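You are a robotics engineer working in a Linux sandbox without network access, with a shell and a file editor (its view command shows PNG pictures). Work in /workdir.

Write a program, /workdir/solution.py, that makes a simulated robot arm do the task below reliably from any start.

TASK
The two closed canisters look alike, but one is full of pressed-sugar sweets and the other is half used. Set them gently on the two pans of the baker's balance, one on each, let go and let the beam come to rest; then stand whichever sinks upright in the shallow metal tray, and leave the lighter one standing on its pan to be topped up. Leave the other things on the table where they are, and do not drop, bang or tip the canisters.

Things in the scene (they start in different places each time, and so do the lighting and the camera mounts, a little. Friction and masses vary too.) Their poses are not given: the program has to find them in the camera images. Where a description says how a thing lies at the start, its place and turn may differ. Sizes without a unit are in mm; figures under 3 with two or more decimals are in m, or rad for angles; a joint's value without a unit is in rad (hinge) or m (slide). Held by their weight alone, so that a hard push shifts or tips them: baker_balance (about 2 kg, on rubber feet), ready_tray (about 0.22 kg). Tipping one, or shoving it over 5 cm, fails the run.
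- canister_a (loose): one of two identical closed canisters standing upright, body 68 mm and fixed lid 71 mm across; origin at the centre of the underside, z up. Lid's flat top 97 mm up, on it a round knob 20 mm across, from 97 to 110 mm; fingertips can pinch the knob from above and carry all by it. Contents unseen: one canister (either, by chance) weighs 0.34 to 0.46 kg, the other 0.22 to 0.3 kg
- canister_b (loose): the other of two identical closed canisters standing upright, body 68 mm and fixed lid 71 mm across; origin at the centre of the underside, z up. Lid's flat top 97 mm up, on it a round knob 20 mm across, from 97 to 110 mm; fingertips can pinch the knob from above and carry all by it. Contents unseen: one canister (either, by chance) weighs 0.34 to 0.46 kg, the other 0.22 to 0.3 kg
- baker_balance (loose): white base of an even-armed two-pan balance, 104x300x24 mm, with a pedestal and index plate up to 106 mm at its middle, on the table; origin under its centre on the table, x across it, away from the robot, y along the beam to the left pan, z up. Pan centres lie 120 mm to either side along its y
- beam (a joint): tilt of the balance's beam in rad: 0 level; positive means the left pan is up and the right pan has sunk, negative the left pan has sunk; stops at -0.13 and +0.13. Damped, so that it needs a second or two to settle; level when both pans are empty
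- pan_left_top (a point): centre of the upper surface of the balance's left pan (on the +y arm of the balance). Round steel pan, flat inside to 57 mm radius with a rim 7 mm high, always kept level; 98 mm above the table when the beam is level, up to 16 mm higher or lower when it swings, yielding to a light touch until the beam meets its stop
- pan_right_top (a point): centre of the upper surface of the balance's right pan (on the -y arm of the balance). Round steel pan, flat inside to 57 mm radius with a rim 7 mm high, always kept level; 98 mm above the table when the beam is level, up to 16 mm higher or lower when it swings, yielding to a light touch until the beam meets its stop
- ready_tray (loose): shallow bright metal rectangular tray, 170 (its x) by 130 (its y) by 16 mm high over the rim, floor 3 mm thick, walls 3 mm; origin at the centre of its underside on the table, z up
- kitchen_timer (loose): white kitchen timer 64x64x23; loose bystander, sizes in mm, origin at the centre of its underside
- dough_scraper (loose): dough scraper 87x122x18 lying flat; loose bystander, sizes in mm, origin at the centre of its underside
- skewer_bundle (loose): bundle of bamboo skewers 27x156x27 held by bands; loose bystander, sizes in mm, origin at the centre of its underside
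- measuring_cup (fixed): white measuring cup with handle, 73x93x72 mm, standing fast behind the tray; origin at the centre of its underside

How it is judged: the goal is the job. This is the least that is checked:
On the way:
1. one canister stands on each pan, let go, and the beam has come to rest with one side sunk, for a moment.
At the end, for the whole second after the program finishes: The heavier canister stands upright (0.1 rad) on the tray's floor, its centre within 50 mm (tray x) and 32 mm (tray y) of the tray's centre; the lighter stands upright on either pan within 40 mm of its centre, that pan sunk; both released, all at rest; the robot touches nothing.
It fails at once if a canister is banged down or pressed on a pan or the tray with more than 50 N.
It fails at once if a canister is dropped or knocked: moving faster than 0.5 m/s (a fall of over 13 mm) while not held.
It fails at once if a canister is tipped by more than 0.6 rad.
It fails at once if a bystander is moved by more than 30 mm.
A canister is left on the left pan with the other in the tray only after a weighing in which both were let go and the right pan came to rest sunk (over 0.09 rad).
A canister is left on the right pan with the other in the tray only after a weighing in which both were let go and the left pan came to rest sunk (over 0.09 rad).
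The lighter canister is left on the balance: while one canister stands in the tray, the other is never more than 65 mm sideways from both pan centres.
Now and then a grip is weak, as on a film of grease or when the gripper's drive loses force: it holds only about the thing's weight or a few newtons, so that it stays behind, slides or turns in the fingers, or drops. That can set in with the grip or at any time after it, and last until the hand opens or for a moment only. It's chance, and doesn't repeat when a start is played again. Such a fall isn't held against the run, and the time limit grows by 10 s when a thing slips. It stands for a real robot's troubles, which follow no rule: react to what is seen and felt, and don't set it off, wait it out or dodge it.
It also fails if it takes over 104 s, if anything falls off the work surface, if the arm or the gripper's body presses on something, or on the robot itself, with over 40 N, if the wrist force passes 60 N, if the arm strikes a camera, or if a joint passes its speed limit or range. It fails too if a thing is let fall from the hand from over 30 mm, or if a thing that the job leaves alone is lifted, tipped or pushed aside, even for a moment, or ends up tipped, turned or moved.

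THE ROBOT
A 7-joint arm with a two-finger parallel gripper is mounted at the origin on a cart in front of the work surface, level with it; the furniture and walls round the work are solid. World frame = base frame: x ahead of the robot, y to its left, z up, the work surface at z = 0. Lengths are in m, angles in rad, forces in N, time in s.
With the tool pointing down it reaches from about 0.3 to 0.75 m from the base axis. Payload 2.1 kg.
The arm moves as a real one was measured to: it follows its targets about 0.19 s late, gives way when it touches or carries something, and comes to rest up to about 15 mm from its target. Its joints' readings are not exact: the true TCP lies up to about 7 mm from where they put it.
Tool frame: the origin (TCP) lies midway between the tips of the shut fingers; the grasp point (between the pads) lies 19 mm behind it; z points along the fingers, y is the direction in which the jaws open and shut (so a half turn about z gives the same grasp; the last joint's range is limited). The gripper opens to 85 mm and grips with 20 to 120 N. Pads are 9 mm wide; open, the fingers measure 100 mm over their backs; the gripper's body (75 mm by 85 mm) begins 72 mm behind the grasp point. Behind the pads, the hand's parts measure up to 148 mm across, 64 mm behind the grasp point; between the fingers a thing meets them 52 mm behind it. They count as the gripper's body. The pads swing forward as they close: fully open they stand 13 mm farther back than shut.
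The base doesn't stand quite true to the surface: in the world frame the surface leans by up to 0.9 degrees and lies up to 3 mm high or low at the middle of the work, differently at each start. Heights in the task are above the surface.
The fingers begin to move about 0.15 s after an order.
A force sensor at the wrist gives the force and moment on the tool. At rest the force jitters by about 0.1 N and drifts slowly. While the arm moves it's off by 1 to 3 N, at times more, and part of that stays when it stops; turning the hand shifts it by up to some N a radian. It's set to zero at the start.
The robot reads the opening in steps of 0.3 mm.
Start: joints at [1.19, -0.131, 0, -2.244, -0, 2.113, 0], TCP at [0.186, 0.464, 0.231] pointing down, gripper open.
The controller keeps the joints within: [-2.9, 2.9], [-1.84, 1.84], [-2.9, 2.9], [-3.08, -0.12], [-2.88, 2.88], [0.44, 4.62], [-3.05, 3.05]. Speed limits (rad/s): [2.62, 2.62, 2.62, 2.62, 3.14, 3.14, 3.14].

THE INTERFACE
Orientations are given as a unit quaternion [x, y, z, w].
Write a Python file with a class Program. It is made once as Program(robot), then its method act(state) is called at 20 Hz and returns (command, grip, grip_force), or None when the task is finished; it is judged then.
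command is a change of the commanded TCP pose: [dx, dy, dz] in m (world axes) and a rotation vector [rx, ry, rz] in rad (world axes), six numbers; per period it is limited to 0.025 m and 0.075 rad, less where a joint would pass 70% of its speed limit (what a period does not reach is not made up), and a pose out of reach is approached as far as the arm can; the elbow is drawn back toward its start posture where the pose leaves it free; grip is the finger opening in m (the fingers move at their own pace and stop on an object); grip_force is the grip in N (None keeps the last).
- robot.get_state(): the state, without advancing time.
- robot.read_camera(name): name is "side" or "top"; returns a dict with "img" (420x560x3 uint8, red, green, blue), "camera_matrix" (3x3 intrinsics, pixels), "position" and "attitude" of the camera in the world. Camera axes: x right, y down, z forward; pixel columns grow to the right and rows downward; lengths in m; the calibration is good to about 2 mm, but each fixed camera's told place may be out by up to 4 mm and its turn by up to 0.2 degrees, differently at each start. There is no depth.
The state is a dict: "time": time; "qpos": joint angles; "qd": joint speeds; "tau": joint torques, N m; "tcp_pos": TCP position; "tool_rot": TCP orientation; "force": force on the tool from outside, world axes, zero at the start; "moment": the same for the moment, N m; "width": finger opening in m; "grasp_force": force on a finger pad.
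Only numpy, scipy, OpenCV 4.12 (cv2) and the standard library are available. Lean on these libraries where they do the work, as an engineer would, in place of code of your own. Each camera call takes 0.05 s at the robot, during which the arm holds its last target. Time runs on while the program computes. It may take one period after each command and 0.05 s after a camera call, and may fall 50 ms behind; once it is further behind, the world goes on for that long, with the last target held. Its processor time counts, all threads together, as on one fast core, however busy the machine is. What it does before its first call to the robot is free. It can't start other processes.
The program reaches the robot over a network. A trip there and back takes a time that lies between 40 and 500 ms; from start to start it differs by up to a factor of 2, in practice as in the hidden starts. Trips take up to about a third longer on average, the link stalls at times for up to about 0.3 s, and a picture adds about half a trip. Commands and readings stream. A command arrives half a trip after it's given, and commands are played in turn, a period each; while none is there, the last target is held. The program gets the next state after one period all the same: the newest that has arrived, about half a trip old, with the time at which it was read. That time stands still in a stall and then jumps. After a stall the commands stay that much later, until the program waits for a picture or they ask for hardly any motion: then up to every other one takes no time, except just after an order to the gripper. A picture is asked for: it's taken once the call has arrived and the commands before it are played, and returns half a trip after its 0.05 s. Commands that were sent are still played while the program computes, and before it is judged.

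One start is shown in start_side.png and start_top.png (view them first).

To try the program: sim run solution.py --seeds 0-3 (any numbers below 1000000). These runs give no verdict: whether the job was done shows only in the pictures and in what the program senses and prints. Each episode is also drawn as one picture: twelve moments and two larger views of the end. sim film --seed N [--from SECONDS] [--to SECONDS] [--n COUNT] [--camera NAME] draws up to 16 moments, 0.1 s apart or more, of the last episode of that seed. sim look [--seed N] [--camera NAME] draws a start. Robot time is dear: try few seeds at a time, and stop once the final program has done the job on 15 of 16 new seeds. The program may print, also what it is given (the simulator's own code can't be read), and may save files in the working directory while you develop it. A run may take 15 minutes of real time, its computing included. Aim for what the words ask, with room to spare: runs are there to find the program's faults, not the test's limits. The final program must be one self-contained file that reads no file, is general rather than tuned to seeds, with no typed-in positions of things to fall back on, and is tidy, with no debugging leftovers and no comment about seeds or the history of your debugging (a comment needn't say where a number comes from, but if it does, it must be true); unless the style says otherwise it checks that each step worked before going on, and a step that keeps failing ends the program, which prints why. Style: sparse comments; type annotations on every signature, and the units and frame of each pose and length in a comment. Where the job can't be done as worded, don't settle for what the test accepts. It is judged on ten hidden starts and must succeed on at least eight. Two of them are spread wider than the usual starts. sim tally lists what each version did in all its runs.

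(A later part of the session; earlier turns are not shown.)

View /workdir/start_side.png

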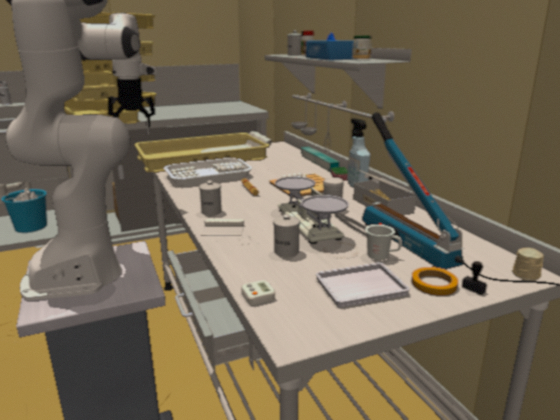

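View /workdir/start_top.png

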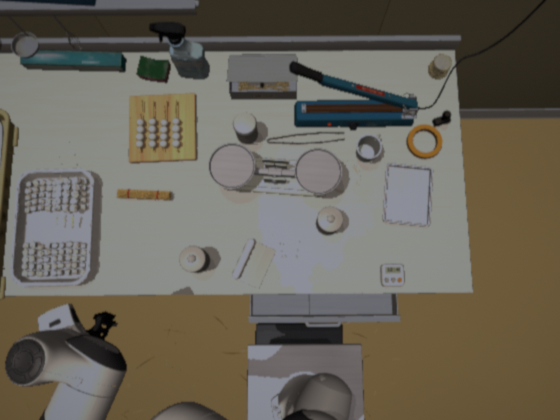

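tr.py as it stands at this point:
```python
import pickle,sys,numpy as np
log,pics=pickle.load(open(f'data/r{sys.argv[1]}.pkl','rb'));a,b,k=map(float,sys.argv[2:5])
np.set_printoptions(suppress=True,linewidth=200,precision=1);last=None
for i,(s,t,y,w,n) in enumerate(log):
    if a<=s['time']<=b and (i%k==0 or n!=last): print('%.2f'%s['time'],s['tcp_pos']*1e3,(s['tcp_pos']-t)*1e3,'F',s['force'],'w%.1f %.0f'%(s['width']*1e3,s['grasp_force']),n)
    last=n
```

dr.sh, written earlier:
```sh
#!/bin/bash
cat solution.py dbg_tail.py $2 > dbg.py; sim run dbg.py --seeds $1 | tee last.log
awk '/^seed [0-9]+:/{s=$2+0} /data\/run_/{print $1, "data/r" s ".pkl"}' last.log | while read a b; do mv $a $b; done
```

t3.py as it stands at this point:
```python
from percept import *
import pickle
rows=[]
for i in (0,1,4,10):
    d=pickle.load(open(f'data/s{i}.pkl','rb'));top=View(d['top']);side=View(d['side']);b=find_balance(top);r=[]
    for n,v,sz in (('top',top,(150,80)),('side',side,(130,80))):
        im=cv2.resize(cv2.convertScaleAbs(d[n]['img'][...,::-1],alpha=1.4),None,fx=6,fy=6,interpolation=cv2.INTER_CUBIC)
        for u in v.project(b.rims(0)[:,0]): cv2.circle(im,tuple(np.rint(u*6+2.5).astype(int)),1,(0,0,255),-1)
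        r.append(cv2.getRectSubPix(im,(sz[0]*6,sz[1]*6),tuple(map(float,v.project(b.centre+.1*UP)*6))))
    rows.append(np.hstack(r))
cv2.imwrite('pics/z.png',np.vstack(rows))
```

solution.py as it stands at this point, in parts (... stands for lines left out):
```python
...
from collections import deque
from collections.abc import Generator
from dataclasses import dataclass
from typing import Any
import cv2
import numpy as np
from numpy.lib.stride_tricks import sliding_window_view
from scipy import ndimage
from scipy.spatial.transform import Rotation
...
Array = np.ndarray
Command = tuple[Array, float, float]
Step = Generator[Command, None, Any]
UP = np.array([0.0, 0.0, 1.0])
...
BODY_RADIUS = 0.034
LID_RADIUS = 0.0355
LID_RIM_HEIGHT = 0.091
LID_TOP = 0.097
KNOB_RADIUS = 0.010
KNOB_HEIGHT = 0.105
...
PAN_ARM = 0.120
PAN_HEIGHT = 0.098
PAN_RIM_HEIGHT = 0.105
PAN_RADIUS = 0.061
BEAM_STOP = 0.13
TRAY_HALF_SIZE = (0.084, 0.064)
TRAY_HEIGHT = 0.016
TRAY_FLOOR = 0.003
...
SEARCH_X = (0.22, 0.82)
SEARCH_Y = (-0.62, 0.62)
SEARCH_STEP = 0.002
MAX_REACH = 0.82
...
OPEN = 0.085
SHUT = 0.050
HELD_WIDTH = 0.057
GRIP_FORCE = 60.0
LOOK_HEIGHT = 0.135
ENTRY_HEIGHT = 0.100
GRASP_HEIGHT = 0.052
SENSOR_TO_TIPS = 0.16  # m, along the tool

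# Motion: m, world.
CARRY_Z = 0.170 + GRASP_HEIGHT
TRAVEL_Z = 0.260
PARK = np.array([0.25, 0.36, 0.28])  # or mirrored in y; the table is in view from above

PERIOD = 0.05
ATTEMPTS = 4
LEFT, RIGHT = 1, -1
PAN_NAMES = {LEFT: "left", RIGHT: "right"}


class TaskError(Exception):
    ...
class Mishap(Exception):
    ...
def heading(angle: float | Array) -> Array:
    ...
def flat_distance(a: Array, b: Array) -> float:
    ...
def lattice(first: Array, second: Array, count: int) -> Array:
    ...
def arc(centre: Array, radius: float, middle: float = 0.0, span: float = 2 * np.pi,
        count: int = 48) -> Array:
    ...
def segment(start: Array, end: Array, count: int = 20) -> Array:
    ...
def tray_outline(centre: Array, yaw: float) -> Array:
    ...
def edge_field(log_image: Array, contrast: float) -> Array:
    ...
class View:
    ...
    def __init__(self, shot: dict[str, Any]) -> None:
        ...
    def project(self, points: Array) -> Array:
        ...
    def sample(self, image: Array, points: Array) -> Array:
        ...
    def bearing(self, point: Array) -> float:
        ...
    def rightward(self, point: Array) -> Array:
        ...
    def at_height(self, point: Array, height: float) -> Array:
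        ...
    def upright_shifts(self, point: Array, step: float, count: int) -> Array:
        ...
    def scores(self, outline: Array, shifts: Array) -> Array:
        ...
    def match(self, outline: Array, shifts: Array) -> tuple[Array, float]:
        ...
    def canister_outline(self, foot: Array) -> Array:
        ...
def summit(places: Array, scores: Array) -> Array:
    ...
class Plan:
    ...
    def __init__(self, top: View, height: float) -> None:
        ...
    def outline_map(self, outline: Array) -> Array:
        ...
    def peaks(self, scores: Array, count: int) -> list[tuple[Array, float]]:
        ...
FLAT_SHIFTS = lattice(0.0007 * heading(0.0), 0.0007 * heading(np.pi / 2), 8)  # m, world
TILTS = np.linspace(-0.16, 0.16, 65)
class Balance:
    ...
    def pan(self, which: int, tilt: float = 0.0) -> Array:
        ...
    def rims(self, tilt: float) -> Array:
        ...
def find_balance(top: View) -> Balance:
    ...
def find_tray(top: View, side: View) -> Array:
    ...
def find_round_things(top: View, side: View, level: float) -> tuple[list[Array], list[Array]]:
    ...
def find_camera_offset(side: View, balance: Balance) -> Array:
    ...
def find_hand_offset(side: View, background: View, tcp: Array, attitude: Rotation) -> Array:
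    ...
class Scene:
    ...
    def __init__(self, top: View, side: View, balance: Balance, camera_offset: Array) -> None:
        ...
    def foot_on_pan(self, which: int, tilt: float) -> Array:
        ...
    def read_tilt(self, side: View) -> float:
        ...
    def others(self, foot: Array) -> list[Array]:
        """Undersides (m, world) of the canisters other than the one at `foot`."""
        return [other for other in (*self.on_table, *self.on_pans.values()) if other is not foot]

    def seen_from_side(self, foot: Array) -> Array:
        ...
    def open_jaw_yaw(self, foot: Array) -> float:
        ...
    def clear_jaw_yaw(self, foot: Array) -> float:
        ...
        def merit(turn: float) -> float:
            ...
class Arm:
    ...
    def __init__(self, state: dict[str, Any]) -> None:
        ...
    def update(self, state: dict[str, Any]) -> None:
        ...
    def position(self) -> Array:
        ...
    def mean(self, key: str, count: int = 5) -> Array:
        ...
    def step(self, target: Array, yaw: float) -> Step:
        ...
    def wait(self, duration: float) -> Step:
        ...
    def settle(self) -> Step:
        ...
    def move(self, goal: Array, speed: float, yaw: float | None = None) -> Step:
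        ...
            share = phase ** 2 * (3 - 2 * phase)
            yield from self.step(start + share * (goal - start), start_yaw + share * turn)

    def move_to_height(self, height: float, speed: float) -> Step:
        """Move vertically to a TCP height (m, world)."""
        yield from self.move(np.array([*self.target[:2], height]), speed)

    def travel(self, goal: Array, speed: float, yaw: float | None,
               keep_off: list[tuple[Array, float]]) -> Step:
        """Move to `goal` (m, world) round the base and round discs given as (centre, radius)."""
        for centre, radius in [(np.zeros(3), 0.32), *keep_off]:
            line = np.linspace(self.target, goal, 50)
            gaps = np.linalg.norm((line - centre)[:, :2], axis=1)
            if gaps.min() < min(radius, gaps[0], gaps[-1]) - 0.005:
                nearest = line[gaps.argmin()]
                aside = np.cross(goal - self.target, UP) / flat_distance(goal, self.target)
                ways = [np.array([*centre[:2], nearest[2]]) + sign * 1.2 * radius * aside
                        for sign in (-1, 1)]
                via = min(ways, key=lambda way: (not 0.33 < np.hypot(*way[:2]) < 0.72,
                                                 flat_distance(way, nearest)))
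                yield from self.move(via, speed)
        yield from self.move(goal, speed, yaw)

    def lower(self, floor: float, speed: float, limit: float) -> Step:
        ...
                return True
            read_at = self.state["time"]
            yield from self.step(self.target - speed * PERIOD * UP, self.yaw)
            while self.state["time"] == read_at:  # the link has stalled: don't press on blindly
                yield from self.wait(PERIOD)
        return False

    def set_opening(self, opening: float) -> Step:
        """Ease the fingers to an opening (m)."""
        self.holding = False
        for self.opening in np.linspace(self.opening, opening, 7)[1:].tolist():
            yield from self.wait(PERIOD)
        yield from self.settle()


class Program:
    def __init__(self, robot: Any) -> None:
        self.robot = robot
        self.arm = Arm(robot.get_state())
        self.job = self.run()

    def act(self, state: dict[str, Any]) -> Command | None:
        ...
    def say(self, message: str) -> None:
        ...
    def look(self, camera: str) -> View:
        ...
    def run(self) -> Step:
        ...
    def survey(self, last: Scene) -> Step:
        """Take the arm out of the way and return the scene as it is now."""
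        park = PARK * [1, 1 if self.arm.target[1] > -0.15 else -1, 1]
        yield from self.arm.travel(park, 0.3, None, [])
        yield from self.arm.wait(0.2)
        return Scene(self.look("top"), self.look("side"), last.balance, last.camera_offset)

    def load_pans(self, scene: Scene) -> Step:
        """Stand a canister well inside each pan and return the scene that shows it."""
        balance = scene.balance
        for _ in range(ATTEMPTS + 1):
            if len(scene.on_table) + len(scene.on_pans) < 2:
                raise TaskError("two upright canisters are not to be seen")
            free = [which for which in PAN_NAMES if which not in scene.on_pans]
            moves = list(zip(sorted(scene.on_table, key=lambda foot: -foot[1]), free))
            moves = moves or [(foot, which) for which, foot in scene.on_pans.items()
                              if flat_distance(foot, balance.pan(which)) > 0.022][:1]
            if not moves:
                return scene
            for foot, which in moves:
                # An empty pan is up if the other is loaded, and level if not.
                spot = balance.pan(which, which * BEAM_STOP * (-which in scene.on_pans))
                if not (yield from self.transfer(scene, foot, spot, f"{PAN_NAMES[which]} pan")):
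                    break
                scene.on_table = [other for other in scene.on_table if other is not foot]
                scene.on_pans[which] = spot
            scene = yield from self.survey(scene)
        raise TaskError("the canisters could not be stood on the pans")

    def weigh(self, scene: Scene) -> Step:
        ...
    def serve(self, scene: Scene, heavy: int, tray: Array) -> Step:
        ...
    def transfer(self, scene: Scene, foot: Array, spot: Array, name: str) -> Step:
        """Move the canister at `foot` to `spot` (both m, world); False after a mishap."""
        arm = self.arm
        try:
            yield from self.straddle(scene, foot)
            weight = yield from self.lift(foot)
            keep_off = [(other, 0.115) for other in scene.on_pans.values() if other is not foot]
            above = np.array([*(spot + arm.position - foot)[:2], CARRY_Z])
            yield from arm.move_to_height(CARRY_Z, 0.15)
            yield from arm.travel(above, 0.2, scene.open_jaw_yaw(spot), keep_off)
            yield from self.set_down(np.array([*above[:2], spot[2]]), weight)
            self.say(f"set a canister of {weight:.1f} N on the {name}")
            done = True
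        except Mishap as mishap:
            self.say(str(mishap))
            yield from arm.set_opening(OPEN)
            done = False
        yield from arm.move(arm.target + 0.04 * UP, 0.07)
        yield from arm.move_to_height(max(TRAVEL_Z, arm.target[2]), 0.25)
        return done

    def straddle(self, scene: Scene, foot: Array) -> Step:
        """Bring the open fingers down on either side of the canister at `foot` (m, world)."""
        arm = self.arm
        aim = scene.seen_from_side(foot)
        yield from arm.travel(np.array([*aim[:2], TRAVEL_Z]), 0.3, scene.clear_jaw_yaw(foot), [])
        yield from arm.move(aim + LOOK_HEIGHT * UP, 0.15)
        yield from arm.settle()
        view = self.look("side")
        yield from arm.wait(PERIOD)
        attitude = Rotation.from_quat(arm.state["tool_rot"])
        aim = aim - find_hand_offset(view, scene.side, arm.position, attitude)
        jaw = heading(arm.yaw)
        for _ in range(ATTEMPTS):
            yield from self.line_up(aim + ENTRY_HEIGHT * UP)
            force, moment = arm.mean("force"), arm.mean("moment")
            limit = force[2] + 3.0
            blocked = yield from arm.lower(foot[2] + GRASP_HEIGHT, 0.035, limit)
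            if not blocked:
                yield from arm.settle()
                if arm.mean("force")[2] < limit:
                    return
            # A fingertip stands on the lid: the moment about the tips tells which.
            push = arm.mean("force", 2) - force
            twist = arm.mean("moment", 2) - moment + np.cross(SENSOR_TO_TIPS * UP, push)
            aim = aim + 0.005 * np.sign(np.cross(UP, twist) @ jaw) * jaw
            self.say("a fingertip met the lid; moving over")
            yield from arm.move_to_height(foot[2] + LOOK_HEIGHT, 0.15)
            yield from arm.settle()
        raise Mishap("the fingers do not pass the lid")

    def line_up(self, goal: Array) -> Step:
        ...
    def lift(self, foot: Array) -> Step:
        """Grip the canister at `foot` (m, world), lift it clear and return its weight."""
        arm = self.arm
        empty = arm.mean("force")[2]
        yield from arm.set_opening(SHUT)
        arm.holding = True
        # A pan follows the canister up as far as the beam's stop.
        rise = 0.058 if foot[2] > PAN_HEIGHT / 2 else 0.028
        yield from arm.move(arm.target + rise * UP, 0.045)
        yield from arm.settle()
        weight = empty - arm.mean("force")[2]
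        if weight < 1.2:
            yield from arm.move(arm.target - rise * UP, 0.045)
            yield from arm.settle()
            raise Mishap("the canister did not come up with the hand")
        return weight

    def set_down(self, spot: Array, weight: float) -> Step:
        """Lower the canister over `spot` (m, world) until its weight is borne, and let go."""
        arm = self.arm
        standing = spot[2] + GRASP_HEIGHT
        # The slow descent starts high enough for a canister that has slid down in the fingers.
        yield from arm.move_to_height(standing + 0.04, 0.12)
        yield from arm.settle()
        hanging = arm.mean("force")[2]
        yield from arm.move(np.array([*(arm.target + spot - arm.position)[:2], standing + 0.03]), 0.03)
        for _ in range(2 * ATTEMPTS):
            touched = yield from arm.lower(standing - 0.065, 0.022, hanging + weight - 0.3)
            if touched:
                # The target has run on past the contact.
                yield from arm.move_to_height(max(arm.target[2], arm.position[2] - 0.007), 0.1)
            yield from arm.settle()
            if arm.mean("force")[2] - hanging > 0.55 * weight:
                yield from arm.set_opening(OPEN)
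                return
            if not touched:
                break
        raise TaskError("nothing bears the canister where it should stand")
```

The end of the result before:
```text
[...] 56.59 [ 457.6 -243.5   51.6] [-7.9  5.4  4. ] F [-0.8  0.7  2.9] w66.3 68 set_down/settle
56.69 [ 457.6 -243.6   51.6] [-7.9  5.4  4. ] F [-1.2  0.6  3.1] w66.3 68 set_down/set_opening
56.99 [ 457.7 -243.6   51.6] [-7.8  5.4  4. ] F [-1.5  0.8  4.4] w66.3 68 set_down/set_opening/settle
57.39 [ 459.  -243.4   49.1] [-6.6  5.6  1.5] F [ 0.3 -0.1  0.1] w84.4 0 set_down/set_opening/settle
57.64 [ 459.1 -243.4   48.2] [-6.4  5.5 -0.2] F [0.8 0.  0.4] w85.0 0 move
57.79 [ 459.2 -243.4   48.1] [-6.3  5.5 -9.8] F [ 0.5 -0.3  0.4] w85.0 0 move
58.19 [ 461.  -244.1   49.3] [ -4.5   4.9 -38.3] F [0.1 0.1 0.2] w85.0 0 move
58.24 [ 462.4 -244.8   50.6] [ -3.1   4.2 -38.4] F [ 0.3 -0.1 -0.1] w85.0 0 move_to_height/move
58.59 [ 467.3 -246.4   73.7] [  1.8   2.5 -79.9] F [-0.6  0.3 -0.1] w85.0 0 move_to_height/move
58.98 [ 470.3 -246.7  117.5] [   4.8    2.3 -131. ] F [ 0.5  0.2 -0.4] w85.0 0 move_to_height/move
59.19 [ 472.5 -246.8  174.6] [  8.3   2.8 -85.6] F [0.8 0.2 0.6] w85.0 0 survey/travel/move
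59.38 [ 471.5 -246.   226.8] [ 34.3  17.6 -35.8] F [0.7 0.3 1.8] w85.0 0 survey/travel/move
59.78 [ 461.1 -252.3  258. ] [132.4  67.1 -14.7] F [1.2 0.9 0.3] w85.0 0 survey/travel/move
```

```bash
cd /workdir; python3 - <<'E'
s=open('solution.py').read()
def r(a,b):
    global s
    assert a in s,a
    s=s.replace(a,b)
r("PARK = np.array([0.25, 0.36, 0.28])  # or mirrored in y; the table is in view from above\n","RISE_DRIFT = 0.006  # away from the base, when the arm turns from lowering to rising\n")
r('''        park = PARK * [1, 1 if self.arm.target[1] > -0.15 else -1, 1]
        yield from self.arm.travel(park, 0.3, None, [])
''','''        yield from self.arm.travel(self.park, 0.36, None, [])
''')
r('''        self.job = self.run()''','''        self.park = np.array([*self.arm.target[:2], TRAVEL_Z])  # m, world; clear of both views
        self.job = self.run()''')
r("TRAVEL_Z]), 0.3, scene","TRAVEL_Z]), 0.36, scene")
r('''    def travel(''','''    def back_off(self, rise: float, speed: float) -> Step:
        """Rise straight up by `rise` (m) after a descent, countering the arm's drift."""
        outward = heading(np.arctan2(self.target[1], self.target[0]))
        top = self.target + rise * UP - RISE_DRIFT * outward
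        yield from self.move(top - (rise - 0.014) * UP, speed)
        yield from self.move(top, speed)

    def travel(''')
r("yield from arm.move(arm.target + 0.04 * UP, 0.07)","yield from arm.back_off(0.045, 0.07)")
r('''        yield from arm.move(arm.target + rise * UP, 0.045)
''','''        start = arm.target
        yield from arm.back_off(rise, 0.045)
''')
r("arm.move(arm.target - rise * UP, 0.045)","arm.move(start, 0.03)")
r('''            weight = yield from self.lift(foot)
''','''            above = np.array([*(spot + arm.position - foot)[:2], CARRY_Z])
            weight = yield from self.lift(foot)
''')
r('''if other is not foot]
            above = np.array([*(spot + arm.position - foot)[:2], CARRY_Z])
''','''if other is not foot]
''')
r("0.065, 0.022,","0.065, 0.018,")
open('solution.py','w').write(s)
E
cat > an.py <<'E'
import pickle,sys,numpy as np,itertools
from solution import *
np.set_printoptions(suppress=True,linewidth=200,precision=1)
ims=[]
for sd in sys.argv[1:]:
    log,pics=pickle.load(open(f'data/r{sd}.pkl','rb'));print('seed',sd)
    rel=None
    for n,g in itertools.groupby(enumerate(log),key=lambda e:'/'.join(e[1][4].split('/')[:2])):
        g=list(g);i0=g[0][0];S=[e[1][0] for e in g];F=np.array([s['force'] for s in S])
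        if n=='straddle/lower': print('  yaw %.2f descend dF'%g[0][1][2],np.abs(F-F[0]).max(0),end='')
        if n=='lift/set_opening': print(' close dF',np.abs(F-F[0]).max(0),'w%.1f'%(S[-1]['width']*1e3),end='')
        if n=='back_off/move':
            p0=S[0]['tcp_pos'];W=[l[0] for l in log[i0:i0+40] if l[0]['tcp_pos'][2]<p0[2]+.03]
            H=[l[0] for l in log[max(0,i0-60):i0]]
            print(' touch %.1f drift %.1f'%(max(s['force'][2] for s in H),max(abs((s['tcp_pos']-p0)@heading(g[0][1][2])) for s in W)*1e3),np.abs([s['force']-W[0]['force'] for s in W]).max(0))
    weak=[round(l[0]['time'],1) for l in log if l[3]<.051 and 'set_opening' not in l[4] and l[0]['grasp_force']<45]
    if weak: print('  WEAK',weak[0],weak[-1])
    T=[i for i,p in enumerate(pics) if p[0]=='top'];top,side=View(pics[0][2]),View(pics[1][2]);b=find_balance(top);tr=find_tray(top,side);co=find_camera_offset(side,b)
    for i in T:
        sc=Scene(View(pics[i][2]),View(pics[i+1][2]),b,co)
        print('  tilt %.3f'%sc.tilt,'pans',{k:round(flat_distance(f,b.pan(k))*1e3) for k,f in sc.on_pans.items()},'to tray',[round(flat_distance(f,tr)*1e3) for f in sc.on_table],end=';')
    print()
    im=np.hstack([pics[T[min(1,len(T)-1)]+1][2]['img'][130:340,190:420],pics[T[-1]+1][2]['img'][130:340,190:420],pics[T[-1]][2]['img'][100:310,150:480]]).copy();cv2.putText(im,sd,(4,16),0,.6,(255,0,0),2);ims.append(im)
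if len(ims)%2: ims.append(ims[0]*0)
cv2.imwrite('pics/z.png',cv2.resize(np.vstack([np.hstack(ims[i:i+2]) for i in range(0,len(ims),2)])[...,::-1],None,fx=1.25,fy=1.25))
E
./dr.sh 2-5 | grep -v drawn; ./dr.sh 8-11 | grep -v drawn; python3 an.py 2 3 4 5 8 9 10 11
```

View /workdir/pics/z.png

```text
seed 2: ran (66.24 s, 1.73 s of it while the program computed)
  peaks (forces smoothed over 0.04 s; joint_speed as a share of its limit): {'wrist_N': 8.89, 'joint_speed': 0.38}
  printed:
       hand offset [-5.8  1.5 -0. ]
     19.4 s  set a canister of 3.7 N on the left pan
       hand offset [-5.7  3.1 -0. ]
     37.5 s  set a canister of 2.9 N on the right pan
     42.0 s  the beam rests at -0.110 rad: the left pan has sunk
       hand offset [-5.5  2.4 -0. ]
     59.9 s  set a canister of 3.8 N on the tray
     64.2 s  done: the heavier canister is in the tray, the lighter on the right pan
    data/run_2775557.pkl
seed 3: ran (64.94 s, 1.73 s of it while the program computed)
  peaks (forces smoothed over 0.04 s; joint_speed as a share of its limit): {'wrist_N': 11.34, 'joint_speed': 0.41}
  printed:
       hand offset [-2.3  1.  -0. ]
     19.2 s  set a canister of 2.7 N on the left pan
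       hand offset [-0.5  0.2 -0. ]
     37.1 s  set a canister of 4.3 N on the right pan
     41.6 s  the beam rests at +0.140 rad: the right pan has sunk
       hand offset [-2.2  1.2 -0. ]
     58.7 s  set a canister of 4.2 N on the tray
     62.9 s  done: the heavier canister is in the tray, the lighter on the left pan
    data/run_2757912.pkl
seed 4: ran (64.37 s, 1.74 s of it while the program computed)
  peaks (forces smoothed over 0.04 s; joint_speed as a share of its limit): {'wrist_N': 10.95, 'joint_speed': 0.41}
  printed:
       hand offset [-5.3  1.6 -0. ]
     19.2 s  set a canister of 3.7 N on the left pan
       hand offset [-3.1  1.6 -0. ]
     35.5 s  set a canister of 2.6 N on the right pan
     40.2 s  the beam rests at -0.130 rad: the left pan has sunk
       hand offset [-4.1  1.9 -0. ]
     58.0 s  set a canister of 3.9 N on the tray
     62.5 s  done: the heavier canister is in the tray, the lighter on the right pan
    data/run_3108013.pkl
seed 5: ran (67.64 s, 1.77 s of it while the program computed)
  peaks (forces smoothed over 0.04 s; joint_speed as a share of its limit): {'wrist_N': 10.69, 'joint_speed': 0.36}
  printed:
       hand offset [-6.7  1.9 -0. ]
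     20.6 s  set a canister of 2.9 N on the left pan
       hand offset [-4.6  1.8 -0. ]
     39.1 s  set a canister of 4.1 N on the right pan
     43.6 s  the beam rests at +0.155 rad: the right pan has sunk
       hand offset [-4.8  2.6 -0. ]
     61.4 s  set a canister of 4.2 N on the tray
     65.5 s  done: the heavier canister is in the tray, the lighter on the left pan
    data/run_2727430.pkl
4 run
seed 8: ran (63.8 s, 1.77 s of it while the program computed)
  peaks (forces smoothed over 0.04 s; joint_speed as a share of its limit): {'wrist_N': 9.47, 'joint_speed': 0.34}
  printed:
       hand offset [-1.   0.2 -0. ]
     19.1 s  set a canister of 3.5 N on the left pan
       hand offset [ 0.4 -0.3  0. ]
     35.5 s  set a canister of 2.5 N on the right pan
     39.8 s  the beam rests at -0.135 rad: the left pan has sunk
       hand offset [-0.5  0.2 -0. ]
     57.6 s  set a canister of 3.6 N on the tray
     61.7 s  done: the heavier canister is in the tray, the lighter on the right pan
    data/run_2786093.pkl
seed 9: ran (65.58 s, 1.75 s of it while the program computed)
  peaks (forces smoothed over 0.04 s; joint_speed as a share of its limit): {'wrist_N': 11.69, 'joint_speed': 0.34}
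  printed:
       hand offset [-8.5  2.9 -0. ]
     19.6 s  set a canister of 2.9 N on the left pan
       hand offset [-5.6  2.2 -0. ]
     38.8 s  set a canister of 4.2 N on the right pan
     43.1 s  the beam rests at +0.135 rad: the right pan has sunk
       hand offset [-6.3  3.1 -0. ]
     59.6 s  set a canister of 4.2 N on the tray
     63.7 s  done: the heavier canister is in the tray, the lighter on the left pan
    data/run_2829404.pkl
seed 10: ran (66.89 s, 1.77 s of it while the program computed)
  peaks (forces smoothed over 0.04 s; joint_speed as a share of its limit): {'wrist_N': 11.08, 'joint_speed': 0.34}
  printed:
       hand offset [-6.7  2.1 -0. ]
     20.6 s  set a canister of 3.7 N on the left pan
       hand offset [-5.2  1.9 -0. ]
     37.4 s  set a canister of 2.5 N on the right pan
     42.0 s  the beam rests at -0.125 rad: the left pan has sunk
       hand offset [-5.3  2.8 -0. ]
     60.0 s  set a canister of 3.9 N on the tray
     64.7 s  done: the heavier canister is in the tray, the lighter on the right pan
    data/run_2993091.pkl
seed 11: ran (65.38 s, 1.72 s of it while the program computed)
  peaks (forces smoothed over 0.04 s; joint_speed as a share of its limit): {'wrist_N': 11.22, 'joint_speed': 0.31}
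  printed:
       hand offset [-4.8  1.4 -0. ]
     18.6 s  set a canister of 3.9 N on the left pan
       hand offset [-2.3  1.  -0. ]
     36.1 s  set a canister of 2.6 N on the right pan
     40.4 s  the beam rests at -0.135 rad: the left pan has sunk
       hand offset [-6.   2.6 -0. ]
     58.6 s  set a canister of 4.0 N on the tray
     63.4 s  done: the heavier canister is in the tray, the lighter on the right pan
    data/run_2662701.pkl
4 run
seed 2
  yaw -0.26 descend dF [0.4 0.4 0.4] close dF [ 3.8  6.2 20.2] w66.6 touch 2.9 drift 2.6 [0.6 0.7 0.7]
  yaw 0.19 descend dF [0.5 0.4 0.4] close dF [ 5.3  0.3 14.2] w66.6 touch 1.4 drift 2.5 [0.4 0.4 0.7]
  yaw -0.41 descend dF [0.5 0.5 0.6] close dF [ 3.6  0.8 11.6] w66.6 touch 2.1 drift 6.0 [0.4 0.5 0.4]
  tilt 0.060 pans {} to tray [678, 401];  tilt -0.110 pans {1: 4, -1: 0} to tray [];  tilt 0.145 pans {-1: 1} to tray [9];
seed 3
  yaw -0.41 descend dF [0.4 0.4 0.4] close dF [0.6 0.7 3.1] w66.3 touch 3.1 drift 2.4 [0.7 0.4 0.4]
  yaw -0.93 descend dF [0.5 0.5 0.7] close dF [ 2.7  0.7 12.6] w68.0 touch 3.4 drift 3.1 [0.6 0.4 0.7]
  yaw -0.52 descend dF [0.4 0.5 0.6] close dF [2.5 1.1 3.3] w66.6 touch 2.7 drift 6.2 [0.6 0.3 0.9]
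  WEAK 27.7 28.3
  tilt -0.025 pans {} to tray [310, 642];  tilt 0.140 pans {-1: 5, 1: 9} to tray [];  tilt -0.115 pans {1: 10} to tray [5];
seed 4
  yaw -0.29 descend dF [0.6 0.5 0.8] close dF [ 7.7  3.7 23.6] w66.3 touch 1.3 drift 2.7 [0.4 0.3 0.5]
  yaw -0.81 descend dF [0.5 0.4 0.6] close dF [ 9.4  2.9 27.6] w66.3 touch 1.4 drift 2.8 [0.6 0.5 0.6]
  yaw -0.44 descend dF [0.4 0.6 0.5] close dF [ 3.4  1.7 12.4] w66.3 touch 4.1 drift 6.5 [0.7 0.4 0.6]
  tilt -0.055 pans {} to tray [316, 750];  tilt -0.130 pans {1: 11, -1: 8} to tray [];  tilt 0.135 pans {-1: 9} to tray [4];
seed 5
  yaw -0.28 descend dF [0.6 0.8 0.6] close dF [ 4.4  4.1 14.1] w66.6 touch 2.8 drift 2.8 [0.7 0.5 0.6]
  yaw -0.56 descend dF [0.6 0.4 0.3] close dF [ 8.8  1.  23. ] w66.6 touch 3.6 drift 3.3 [0.7 0.5 0.6]
  yaw -0.50 descend dF [0.6 0.6 0.5] close dF [ 2.6  0.8 10. ] w66.6 touch 12.8 drift 6.1 [1.  0.5 1.1]
  tilt -0.040 pans {} to tray [347, 711];  tilt 0.155 pans {-1: 6, 1: 6} to tray [];  tilt -0.105 pans {1: 7} to tray [5];
seed 8
  yaw -0.23 descend dF [0.4 0.6 0.5] close dF [1.5 0.5 3.5] w66.9 touch 2.2 drift 2.4 [0.4 0.5 0.6]
  yaw -0.88 descend dF [0.5 0.6 0.5] close dF [1.4 1.  2.4] w66.6 touch 1.6 drift 2.4 [0.4 0.6 0.6]
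  yaw -0.41 descend dF [0.6 0.4 0.5] close dF [2.5 0.4 2.4] w66.9 touch 2.5 drift 6.0 [0.3 0.7 0.9]
  tilt -0.040 pans {} to tray [617, 280];  tilt -0.135 pans {1: 7, -1: 4} to tray [];  tilt 0.135 pans {-1: 4} to tray [5];
seed 9
  yaw -0.33 descend dF [0.4 0.7 0.3] close dF [ 3.9  1.9 12.7] w66.3 touch 2.2 drift 2.2 [0.4 0.5 0.6]
  yaw -0.40 descend dF [0.5 0.4 0.7] close dF [ 6.   0.7 23.5] w65.7 touch 3.1 drift 3.3 [0.4 0.5 0.7]
  yaw -0.48 descend dF [0.6 0.5 0.5] close dF [2.2 0.9 7.3] w65.1 touch 2.9 drift 5.9 [0.2 0.4 1. ]
  tilt 0.070 pans {} to tray [205, 586];  tilt 0.135 pans {-1: 3, 1: 4} to tray [];  tilt -0.130 pans {1: 5} to tray [5];
seed 10
  yaw -0.32 descend dF [0.4 0.5 0.5] close dF [ 4.9  3.5 19.8] w66.3 touch 1.8 drift 3.0 [0.5 0.6 1.2]
  yaw -0.10 descend dF [0.4 0.3 0.4] close dF [ 4.7  0.4 14.9] w67.2 touch 2.0 drift 2.6 [0.4 1.  1. ]
  yaw -0.48 descend dF [0.3 0.6 0.5] close dF [ 1.6  0.5 10.8] w65.7 touch 4.3 drift 5.7 [0.8 0.5 0.8]
  tilt 0.070 pans {} to tray [343, 739];  tilt -0.125 pans {1: 8, -1: 6} to tray [];  tilt 0.135 pans {-1: 4} to tray [0];
seed 11
  yaw -0.29 descend dF [0.3 0.4 0.6] close dF [0.7 1.7 7.1] w66.3 touch 1.3 drift 2.4 [0.4 0.4 0.6]
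  yaw -0.43 descend dF [0.3 0.6 0.5] close dF [ 3.8  2.5 19.3] w66.6 touch 1.4 drift 2.7 [0.5 1.  0.7]
  yaw -0.40 descend dF [0.4 0.6 0.4] close dF [0.9 1.  8.8] w66.6 touch 4.8 drift 5.2 [0.4 0.4 0.7]
  tilt 0.010 pans {} to tray [165, 645];  tilt -0.135 pans {-1: 1, 1: 5} to tray [];  tilt 0.130 pans {-1: 2} to tray [14];
```

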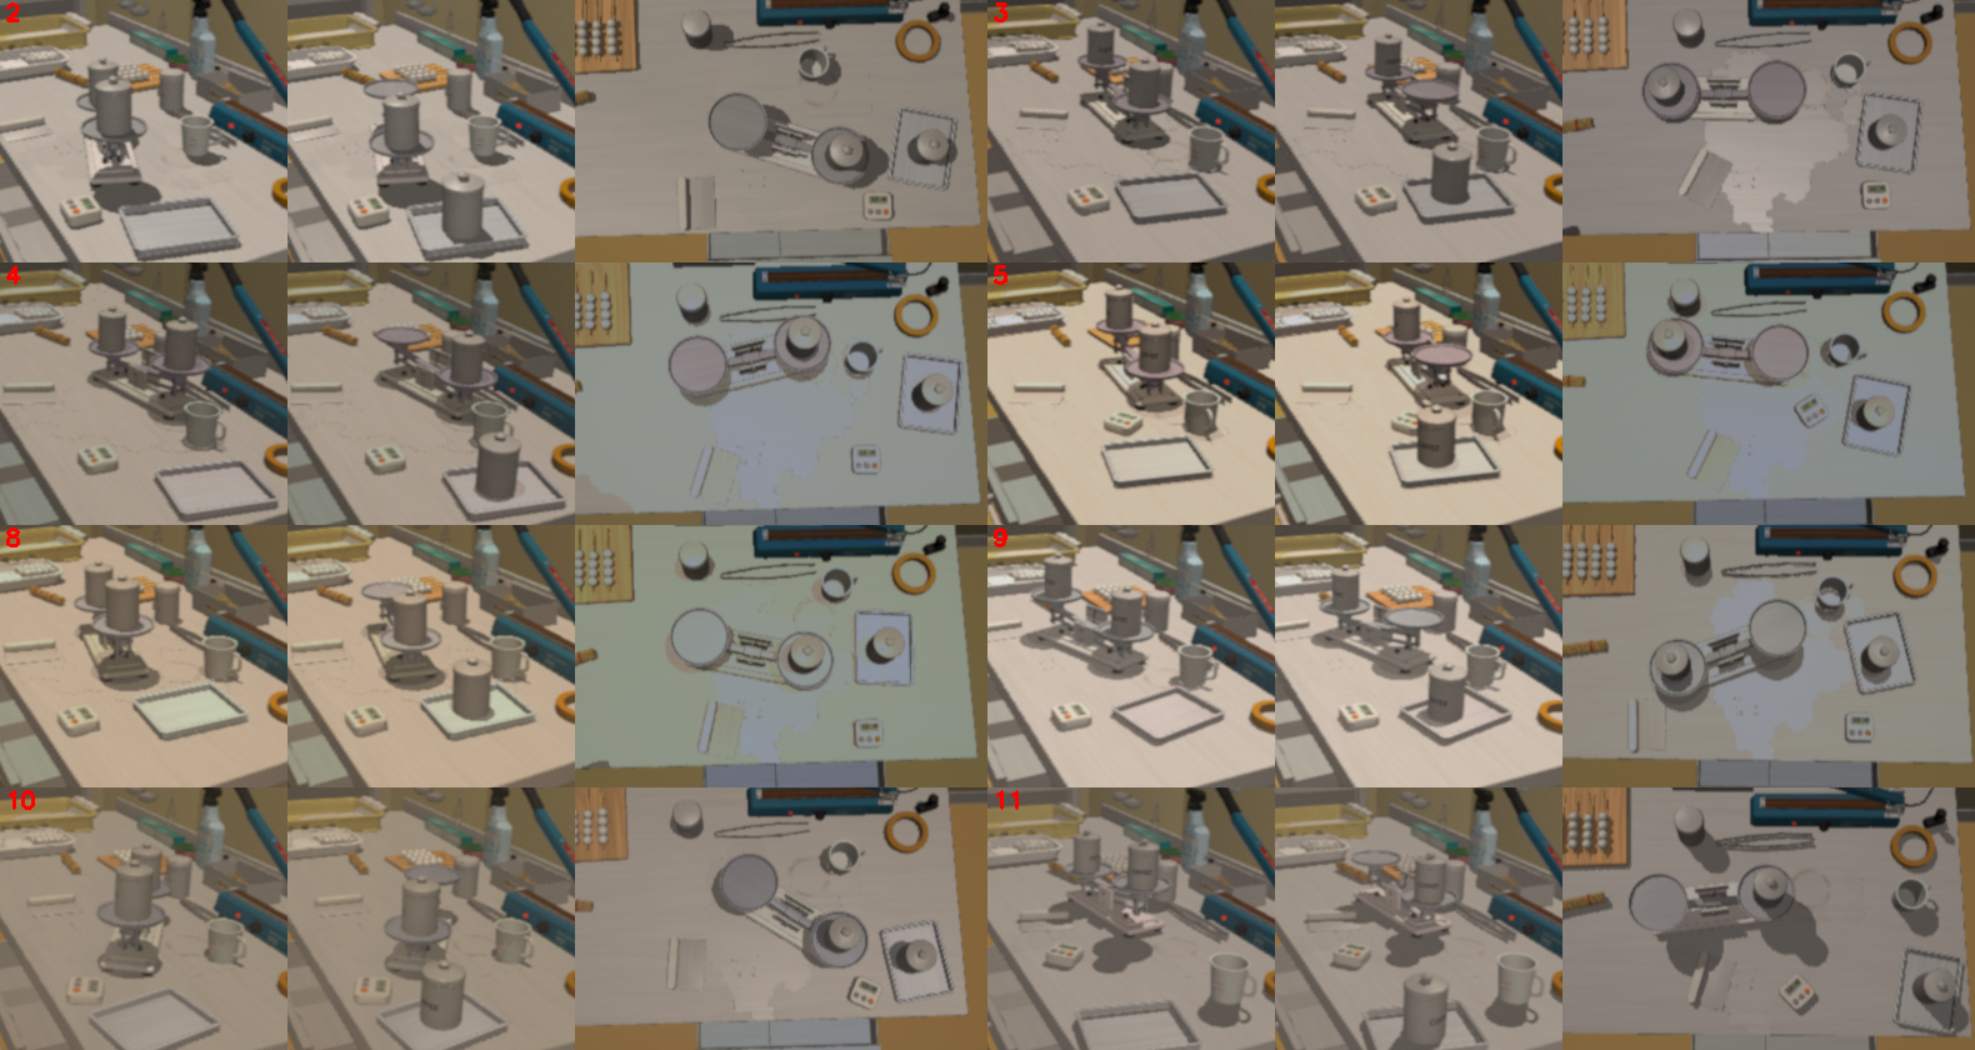

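```bash
cd /workdir; python3 tr.py 3 26.9 29.3 2; python3 tr.py 4 25.3 26.8 1; cat > an2.py <<'E'
import pickle,sys,numpy as np,itertools
from solution import *
np.set_printoptions(suppress=True,linewidth=200,precision=1)
ims=[]
for sd in sys.argv[1:]:
    log,pics=pickle.load(open(f'data/r{sd}.pkl','rb'));print('seed',sd);rel=[]
    for n,g in itertools.groupby(log,key=lambda e:'/'.join(e[4].split('/')[:2])):
        g=list(g);S=[e[0] for e in g];j=heading(g[0][2])
        if n=='straddle/lower': p0=S[0]['tcp_pos']
        if n=='lift/set_opening':
            F=np.array([(s['force']-S[0]['force'])@j for s in S]);p=S[0]['tcp_pos'];k=np.argmax(np.abs(F)>.6)
            print('  drift %.1f  Fjaw %.1f first touch w %.1f lean %.0f'%((p-p0)@j*1e3,F[np.abs(F).argmax()],S[k]['width']*1e3,Rotation.from_quat(S[0]['tool_rot']).apply(UP)@j*1e3),[round((p-r)@j*1e3,1) for r in rel if flat_distance(p,r)<.03])
        if n=='set_down/set_opening': rel.append(S[0]['tcp_pos'])
    c,st,sh=pics[3];v=View(sh);R=Rotation.from_quat(st['tool_rot']);o=find_hand_offset(v,View(pics[1][2]),st['tcp_pos'],R)
    P=st['tcp_pos']+o-np.arange(.2,-.14,-.0005)[:,None,None]*R.apply(UP)+np.arange(-.11,.1101,.0005)[:,None]*v.rightward(st['tcp_pos'])
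    im=v.sample(sh['img'],P);im[::4,[220-148,220-75,220,220+75,220+148]]=(255,0,0);ims.append(im)
cv2.imwrite('pics/z.png',np.vstack([np.hstack(ims[:len(ims)//2]),np.hstack(ims[len(ims)//2:])])[...,::-1])
E
python3 an2.py 2 3 4 5 8 9 10 11
```

View /workdir/pics/z.png

```text
26.98 [477.2   9.5  51.7] [-3.3 -1.4  0.7] F [ 0.5 -0.6 -0.1] w85.0 0 lift/set_opening
27.03 [477.2   9.6  51.7] [-3.3 -1.4  0.7] F [ 0.5 -0.4 -0.3] w82.6 0 lift/set_opening/settle
27.08 [477.2   9.6  51.7] [-3.2 -1.4  0.7] F [ 0.3 -0.7 -0.3] w76.8 0 lift/set_opening/settle
27.18 [477.8   9.8  52.8] [-2.6 -1.1  1.8] F [ 1.3 -0.6 -5.7] w66.3 71 lift/set_opening/settle
27.28 [477.8  10.   52.7] [-2.7 -1.   1.7] F [-2.5 -0.6 12.4] w66.3 73 lift/set_opening/settle
27.38 [477.8  10.   52.8] [-2.6 -1.   1.8] F [-0.3 -0.5  2.6] w66.3 72 lift/set_opening/settle
27.48 [477.6   9.8  52.5] [-2.8 -1.2  1.5] F [ 0.8 -0.4  0.2] w68.0 19 lift/set_opening/settle
27.58 [477.6   9.8  52.5] [-2.8 -1.2  1.5] F [ 0.8 -0.5 -0.7] w68.0 18 lift/set_opening/settle
27.68 [477.7   9.8  52.5] [-2.5 -1.2  0.7] F [ 0.7 -0.6 -0.7] w68.0 18 lift/back_off/move
27.78 [477.6   9.8  52.4] [-0.4 -1.1 -4.1] F [ 0.8 -0.3 -0.8] w68.0 18 lift/back_off/move
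27.89 [477.6   9.8  52.5] [ 2.  -1.1 -9.8] F [ 0.7 -0.4 -0.7] w68.0 18 lift/back_off/move
27.98 [477.6   9.8  52.5] [  3.2  -1.  -12.5] F [ 0.8 -0.5 -0.9] w68.0 18 lift/back_off/move
28.08 [477.7   9.8  52.5] [  3.2  -1.  -15.3] F [ 0.9 -0.5 -1.1] w68.0 18 lift/back_off/move
28.18 [477.8   9.8  52.9] [  3.4  -1.  -20.6] F [ 0.2 -0.6 -1.9] w68.0 18 lift/back_off/move
28.28 [477.9   9.9  54.2] [  3.5  -0.9 -24. ] F [ 0.1 -0.5 -1.5] w68.0 17 lift/back_off/move
28.38 [479.1  10.   57.9] [  4.6  -0.9 -21.1] F [ 0.5 -0.4 -3.6] w66.0 71 lift/settle
28.48 [478.9  10.   60.3] [  4.5  -0.9 -18.7] F [ 0.4 -0.3 -4.3] w66.0 71 lift/settle
28.58 [478.2  10.1  62.3] [  3.8  -0.8 -16.7] F [ 0.3 -0.4 -4.8] w66.0 71 lift/settle
28.68 [478.1  10.2  64.4] [  3.7  -0.7 -14.6] F [ 0.3 -0.3 -4.3] w66.0 71 lift/settle
28.78 [478.2  10.2  65.7] [  3.7  -0.6 -13.3] F [ 0.4 -0.2 -4. ] w66.0 71 lift/settle
28.88 [478.1  10.2  66. ] [  3.7  -0.6 -13. ] F [ 0.5 -0.5 -4.4] w66.0 71 lift/settle
28.98 [477.9  10.2  65.9] [  3.4  -0.6 -13.1] F [ 0.4 -0.5 -4.5] w66.0 71 lift/settle
29.03 [477.7  10.2  65.8] [  3.3  -0.6 -14.2] F [ 0.4 -0.7 -4.4] w66.0 71 move_to_height/move
29.08 [477.6  10.2  65.7] [  3.2  -0.6 -17.3] F [ 0.5 -0.5 -4.4] w66.0 71 move_to_height/move
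29.18 [477.5  10.2  65.7] [  3.1  -0.6 -28.2] F [ 0.4 -0.3 -4.4] w66.0 71 move_to_height/move
29.28 [477.5  10.2  65.7] [  3.1  -0.6 -44.2] F [ 0.3 -0.3 -4.6] w66.0 71 move_to_height/move
25.30 [527.2 -60.5  85.5] [-3.7 -0.2 13.5] F [-0.3  1.1 -0.3] w85.0 0 straddle/lower
25.35 [527.2 -60.5  83.5] [-3.7 -0.2 13.3] F [-0.1  1.  -0.1] w85.0 0 straddle/lower
25.40 [527.2 -60.5  81.6] [-3.7 -0.2 13.1] F [-0.3  1.  -0.3] w85.0 0 straddle/lower
25.45 [527.2 -60.5  79.7] [-3.7 -0.2 13. ] F [-0.5  1.2 -0.2] w85.0 0 straddle/lower
25.50 [527.2 -60.5  77.9] [-3.7 -0.2 12.9] F [-0.5  0.6 -0.1] w85.0 0 straddle/lower
25.55 [527.3 -60.6  76.2] [-3.6 -0.2 12.9] F [-0.3  0.6 -0.1] w85.0 0 straddle/lower
25.60 [527.3 -60.6  74.5] [-3.6 -0.3 13. ] F [-0.4  1.   0.2] w85.0 0 straddle/lower
25.65 [527.3 -60.6  72.8] [-3.6 -0.3 13. ] F [-0.2  0.6 -0.2] w85.0 0 straddle/lower
25.70 [527.3 -60.6  71.1] [-3.6 -0.3 13.1] F [-0.   0.8  0.1] w85.0 0 straddle/lower
25.75 [527.3 -60.6  69.4] [-3.6 -0.3 13.1] F [-0.6  0.8  0. ] w85.0 0 straddle/lower
25.80 [527.3 -60.6  67.7] [-3.6 -0.3 13.2] F [-0.4  1.   0.1] w85.0 0 straddle/lower
25.85 [527.3 -60.6  66. ] [-3.6 -0.3 13.2] F [-0.2  0.6  0. ] w85.0 0 straddle/lower
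25.90 [527.3 -60.6  64.2] [-3.6 -0.3 13.2] F [-0.1  0.7  0.3] w85.0 0 straddle/lower
25.95 [527.3 -60.6  62.5] [-3.6 -0.3 11.5] F [-0.3  0.7  0.4] w85.0 0 straddle/settle
26.00 [527.3 -60.6  60.8] [-3.6 -0.3  9.8] F [-0.7  1.   0.5] w85.0 0 straddle/settle
26.05 [527.4 -60.6  59. ] [-3.6 -0.3  8. ] F [-0.3  1.   0.1] w85.0 0 straddle/settle
26.10 [527.4 -60.6  57.3] [-3.6 -0.3  6.3] F [-0.4  0.9  0.2] w85.0 0 straddle/settle
26.15 [527.3 -60.6  55.6] [-3.6 -0.3  4.6] F [-0.   1.2  0.3] w85.0 0 straddle/settle
26.20 [527.3 -60.6  54. ] [-3.6 -0.3  3. ] F [-0.4  0.8 -0.2] w85.0 0 straddle/settle
26.25 [527.2 -60.6  52.8] [-3.7 -0.3  1.8] F [-0.2  1.1 -0.2] w85.0 0 straddle/settle
26.30 [527.2 -60.6  52. ] [-3.7 -0.3  1. ] F [-0.2  1.2 -0.2] w85.0 0 straddle/settle
26.35 [527.1 -60.6  51.6] [-3.8 -0.3  0.6] F [-0.4  1.1 -0.3] w85.0 0 straddle/settle
26.40 [527.1 -60.6  51.5] [-3.8 -0.2  0.5] F [-0.5  0.7 -0.2] w85.0 0 straddle/settle
26.45 [527.2 -60.5  51.5] [-3.7 -0.2  0.5] F [-0.5  0.8 -0.1] w85.0 0 straddle/settle
26.50 [527.2 -60.5  51.5] [-3.7 -0.2  0.5] F [-0.5  1.  -0.1] w85.0 0 straddle/settle
26.55 [527.3 -60.5  51.5] [-3.6 -0.2  0.5] F [-0.5  0.9  0. ] w85.0 0 straddle/settle
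26.60 [527.3 -60.5  51.5] [-3.6 -0.2  0.5] F [-0.4  0.9 -0.1] w85.0 0 lift/set_opening
26.65 [527.3 -60.5  51.5] [-3.6 -0.1  0.5] F [-0.3  0.9  0.1] w85.0 0 lift/set_opening
26.70 [527.3 -60.4  51.5] [-3.6 -0.1  0.5] F [-0.4  0.9 -0.3] w85.0 0 lift/set_opening
26.75 [527.3 -60.4  51.5] [-3.6 -0.1  0.5] F [-0.6  0.9  0. ] w85.0 0 lift/set_opening
26.80 [527.3 -60.4  51.5] [-3.6 -0.1  0.5] F [-0.4  0.9  0.1] w85.0 0 lift/set_opening
seed 2
  drift 1.1  Fjaw -3.6 first touch w 67.7 lean -1 []
  drift 2.1  Fjaw -5.2 first touch w 67.7 lean -23 []
  drift 0.4  Fjaw -2.9 first touch w 67.7 lean -13 [np.float64(-0.3)]
seed 3
  drift 0.7  Fjaw 0.7 first touch w 75.6 lean -17 []
  drift 1.0  Fjaw -1.4 first touch w 66.3 lean -2 []
  drift -0.7  Fjaw 2.0 first touch w 71.0 lean -21 [np.float64(-2.9)]
seed 4
  drift -0.2  Fjaw -6.3 first touch w 73.3 lean -10 []
  drift 1.3  Fjaw -8.6 first touch w 73.3 lean -10 []
  drift -0.8  Fjaw -3.8 first touch w 73.3 lean -14 [np.float64(-4.1)]
seed 5
  drift 1.9  Fjaw -3.1 first touch w 67.7 lean -14 []
  drift 1.9  Fjaw -7.1 first touch w 73.3 lean -14 []
  drift 0.5  Fjaw -2.6 first touch w 67.7 lean -22 [np.float64(-1.5)]
seed 8
  drift 0.6  Fjaw 1.4 first touch w 66.9 lean -1 []
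  drift -0.8  Fjaw 1.3 first touch w 71.0 lean -17 []
  drift -0.3  Fjaw 2.4 first touch w 71.0 lean -15 [np.float64(-4.6)]
seed 9
  drift 2.0  Fjaw -3.1 first touch w 73.3 lean -16 []
  drift 3.4  Fjaw -5.5 first touch w 67.5 lean -17 []
  drift 0.1  Fjaw 2.4 first touch w 73.3 lean -15 [np.float64(-3.2)]
seed 10
  drift 2.0  Fjaw -3.6 first touch w 67.7 lean -15 []
  drift 2.7  Fjaw -4.7 first touch w 68.0 lean -20 []
  drift -0.1  Fjaw -1.5 first touch w 67.5 lean -14 [np.float64(-5.1)]
seed 11
  drift 1.2  Fjaw 0.7 first touch w 66.3 lean -3 []
  drift 2.0  Fjaw -4.5 first touch w 68.9 lean -22 []
  drift -0.2  Fjaw -0.5 first touch w 85.0 lean -14 [np.float64(-0.8)]
```

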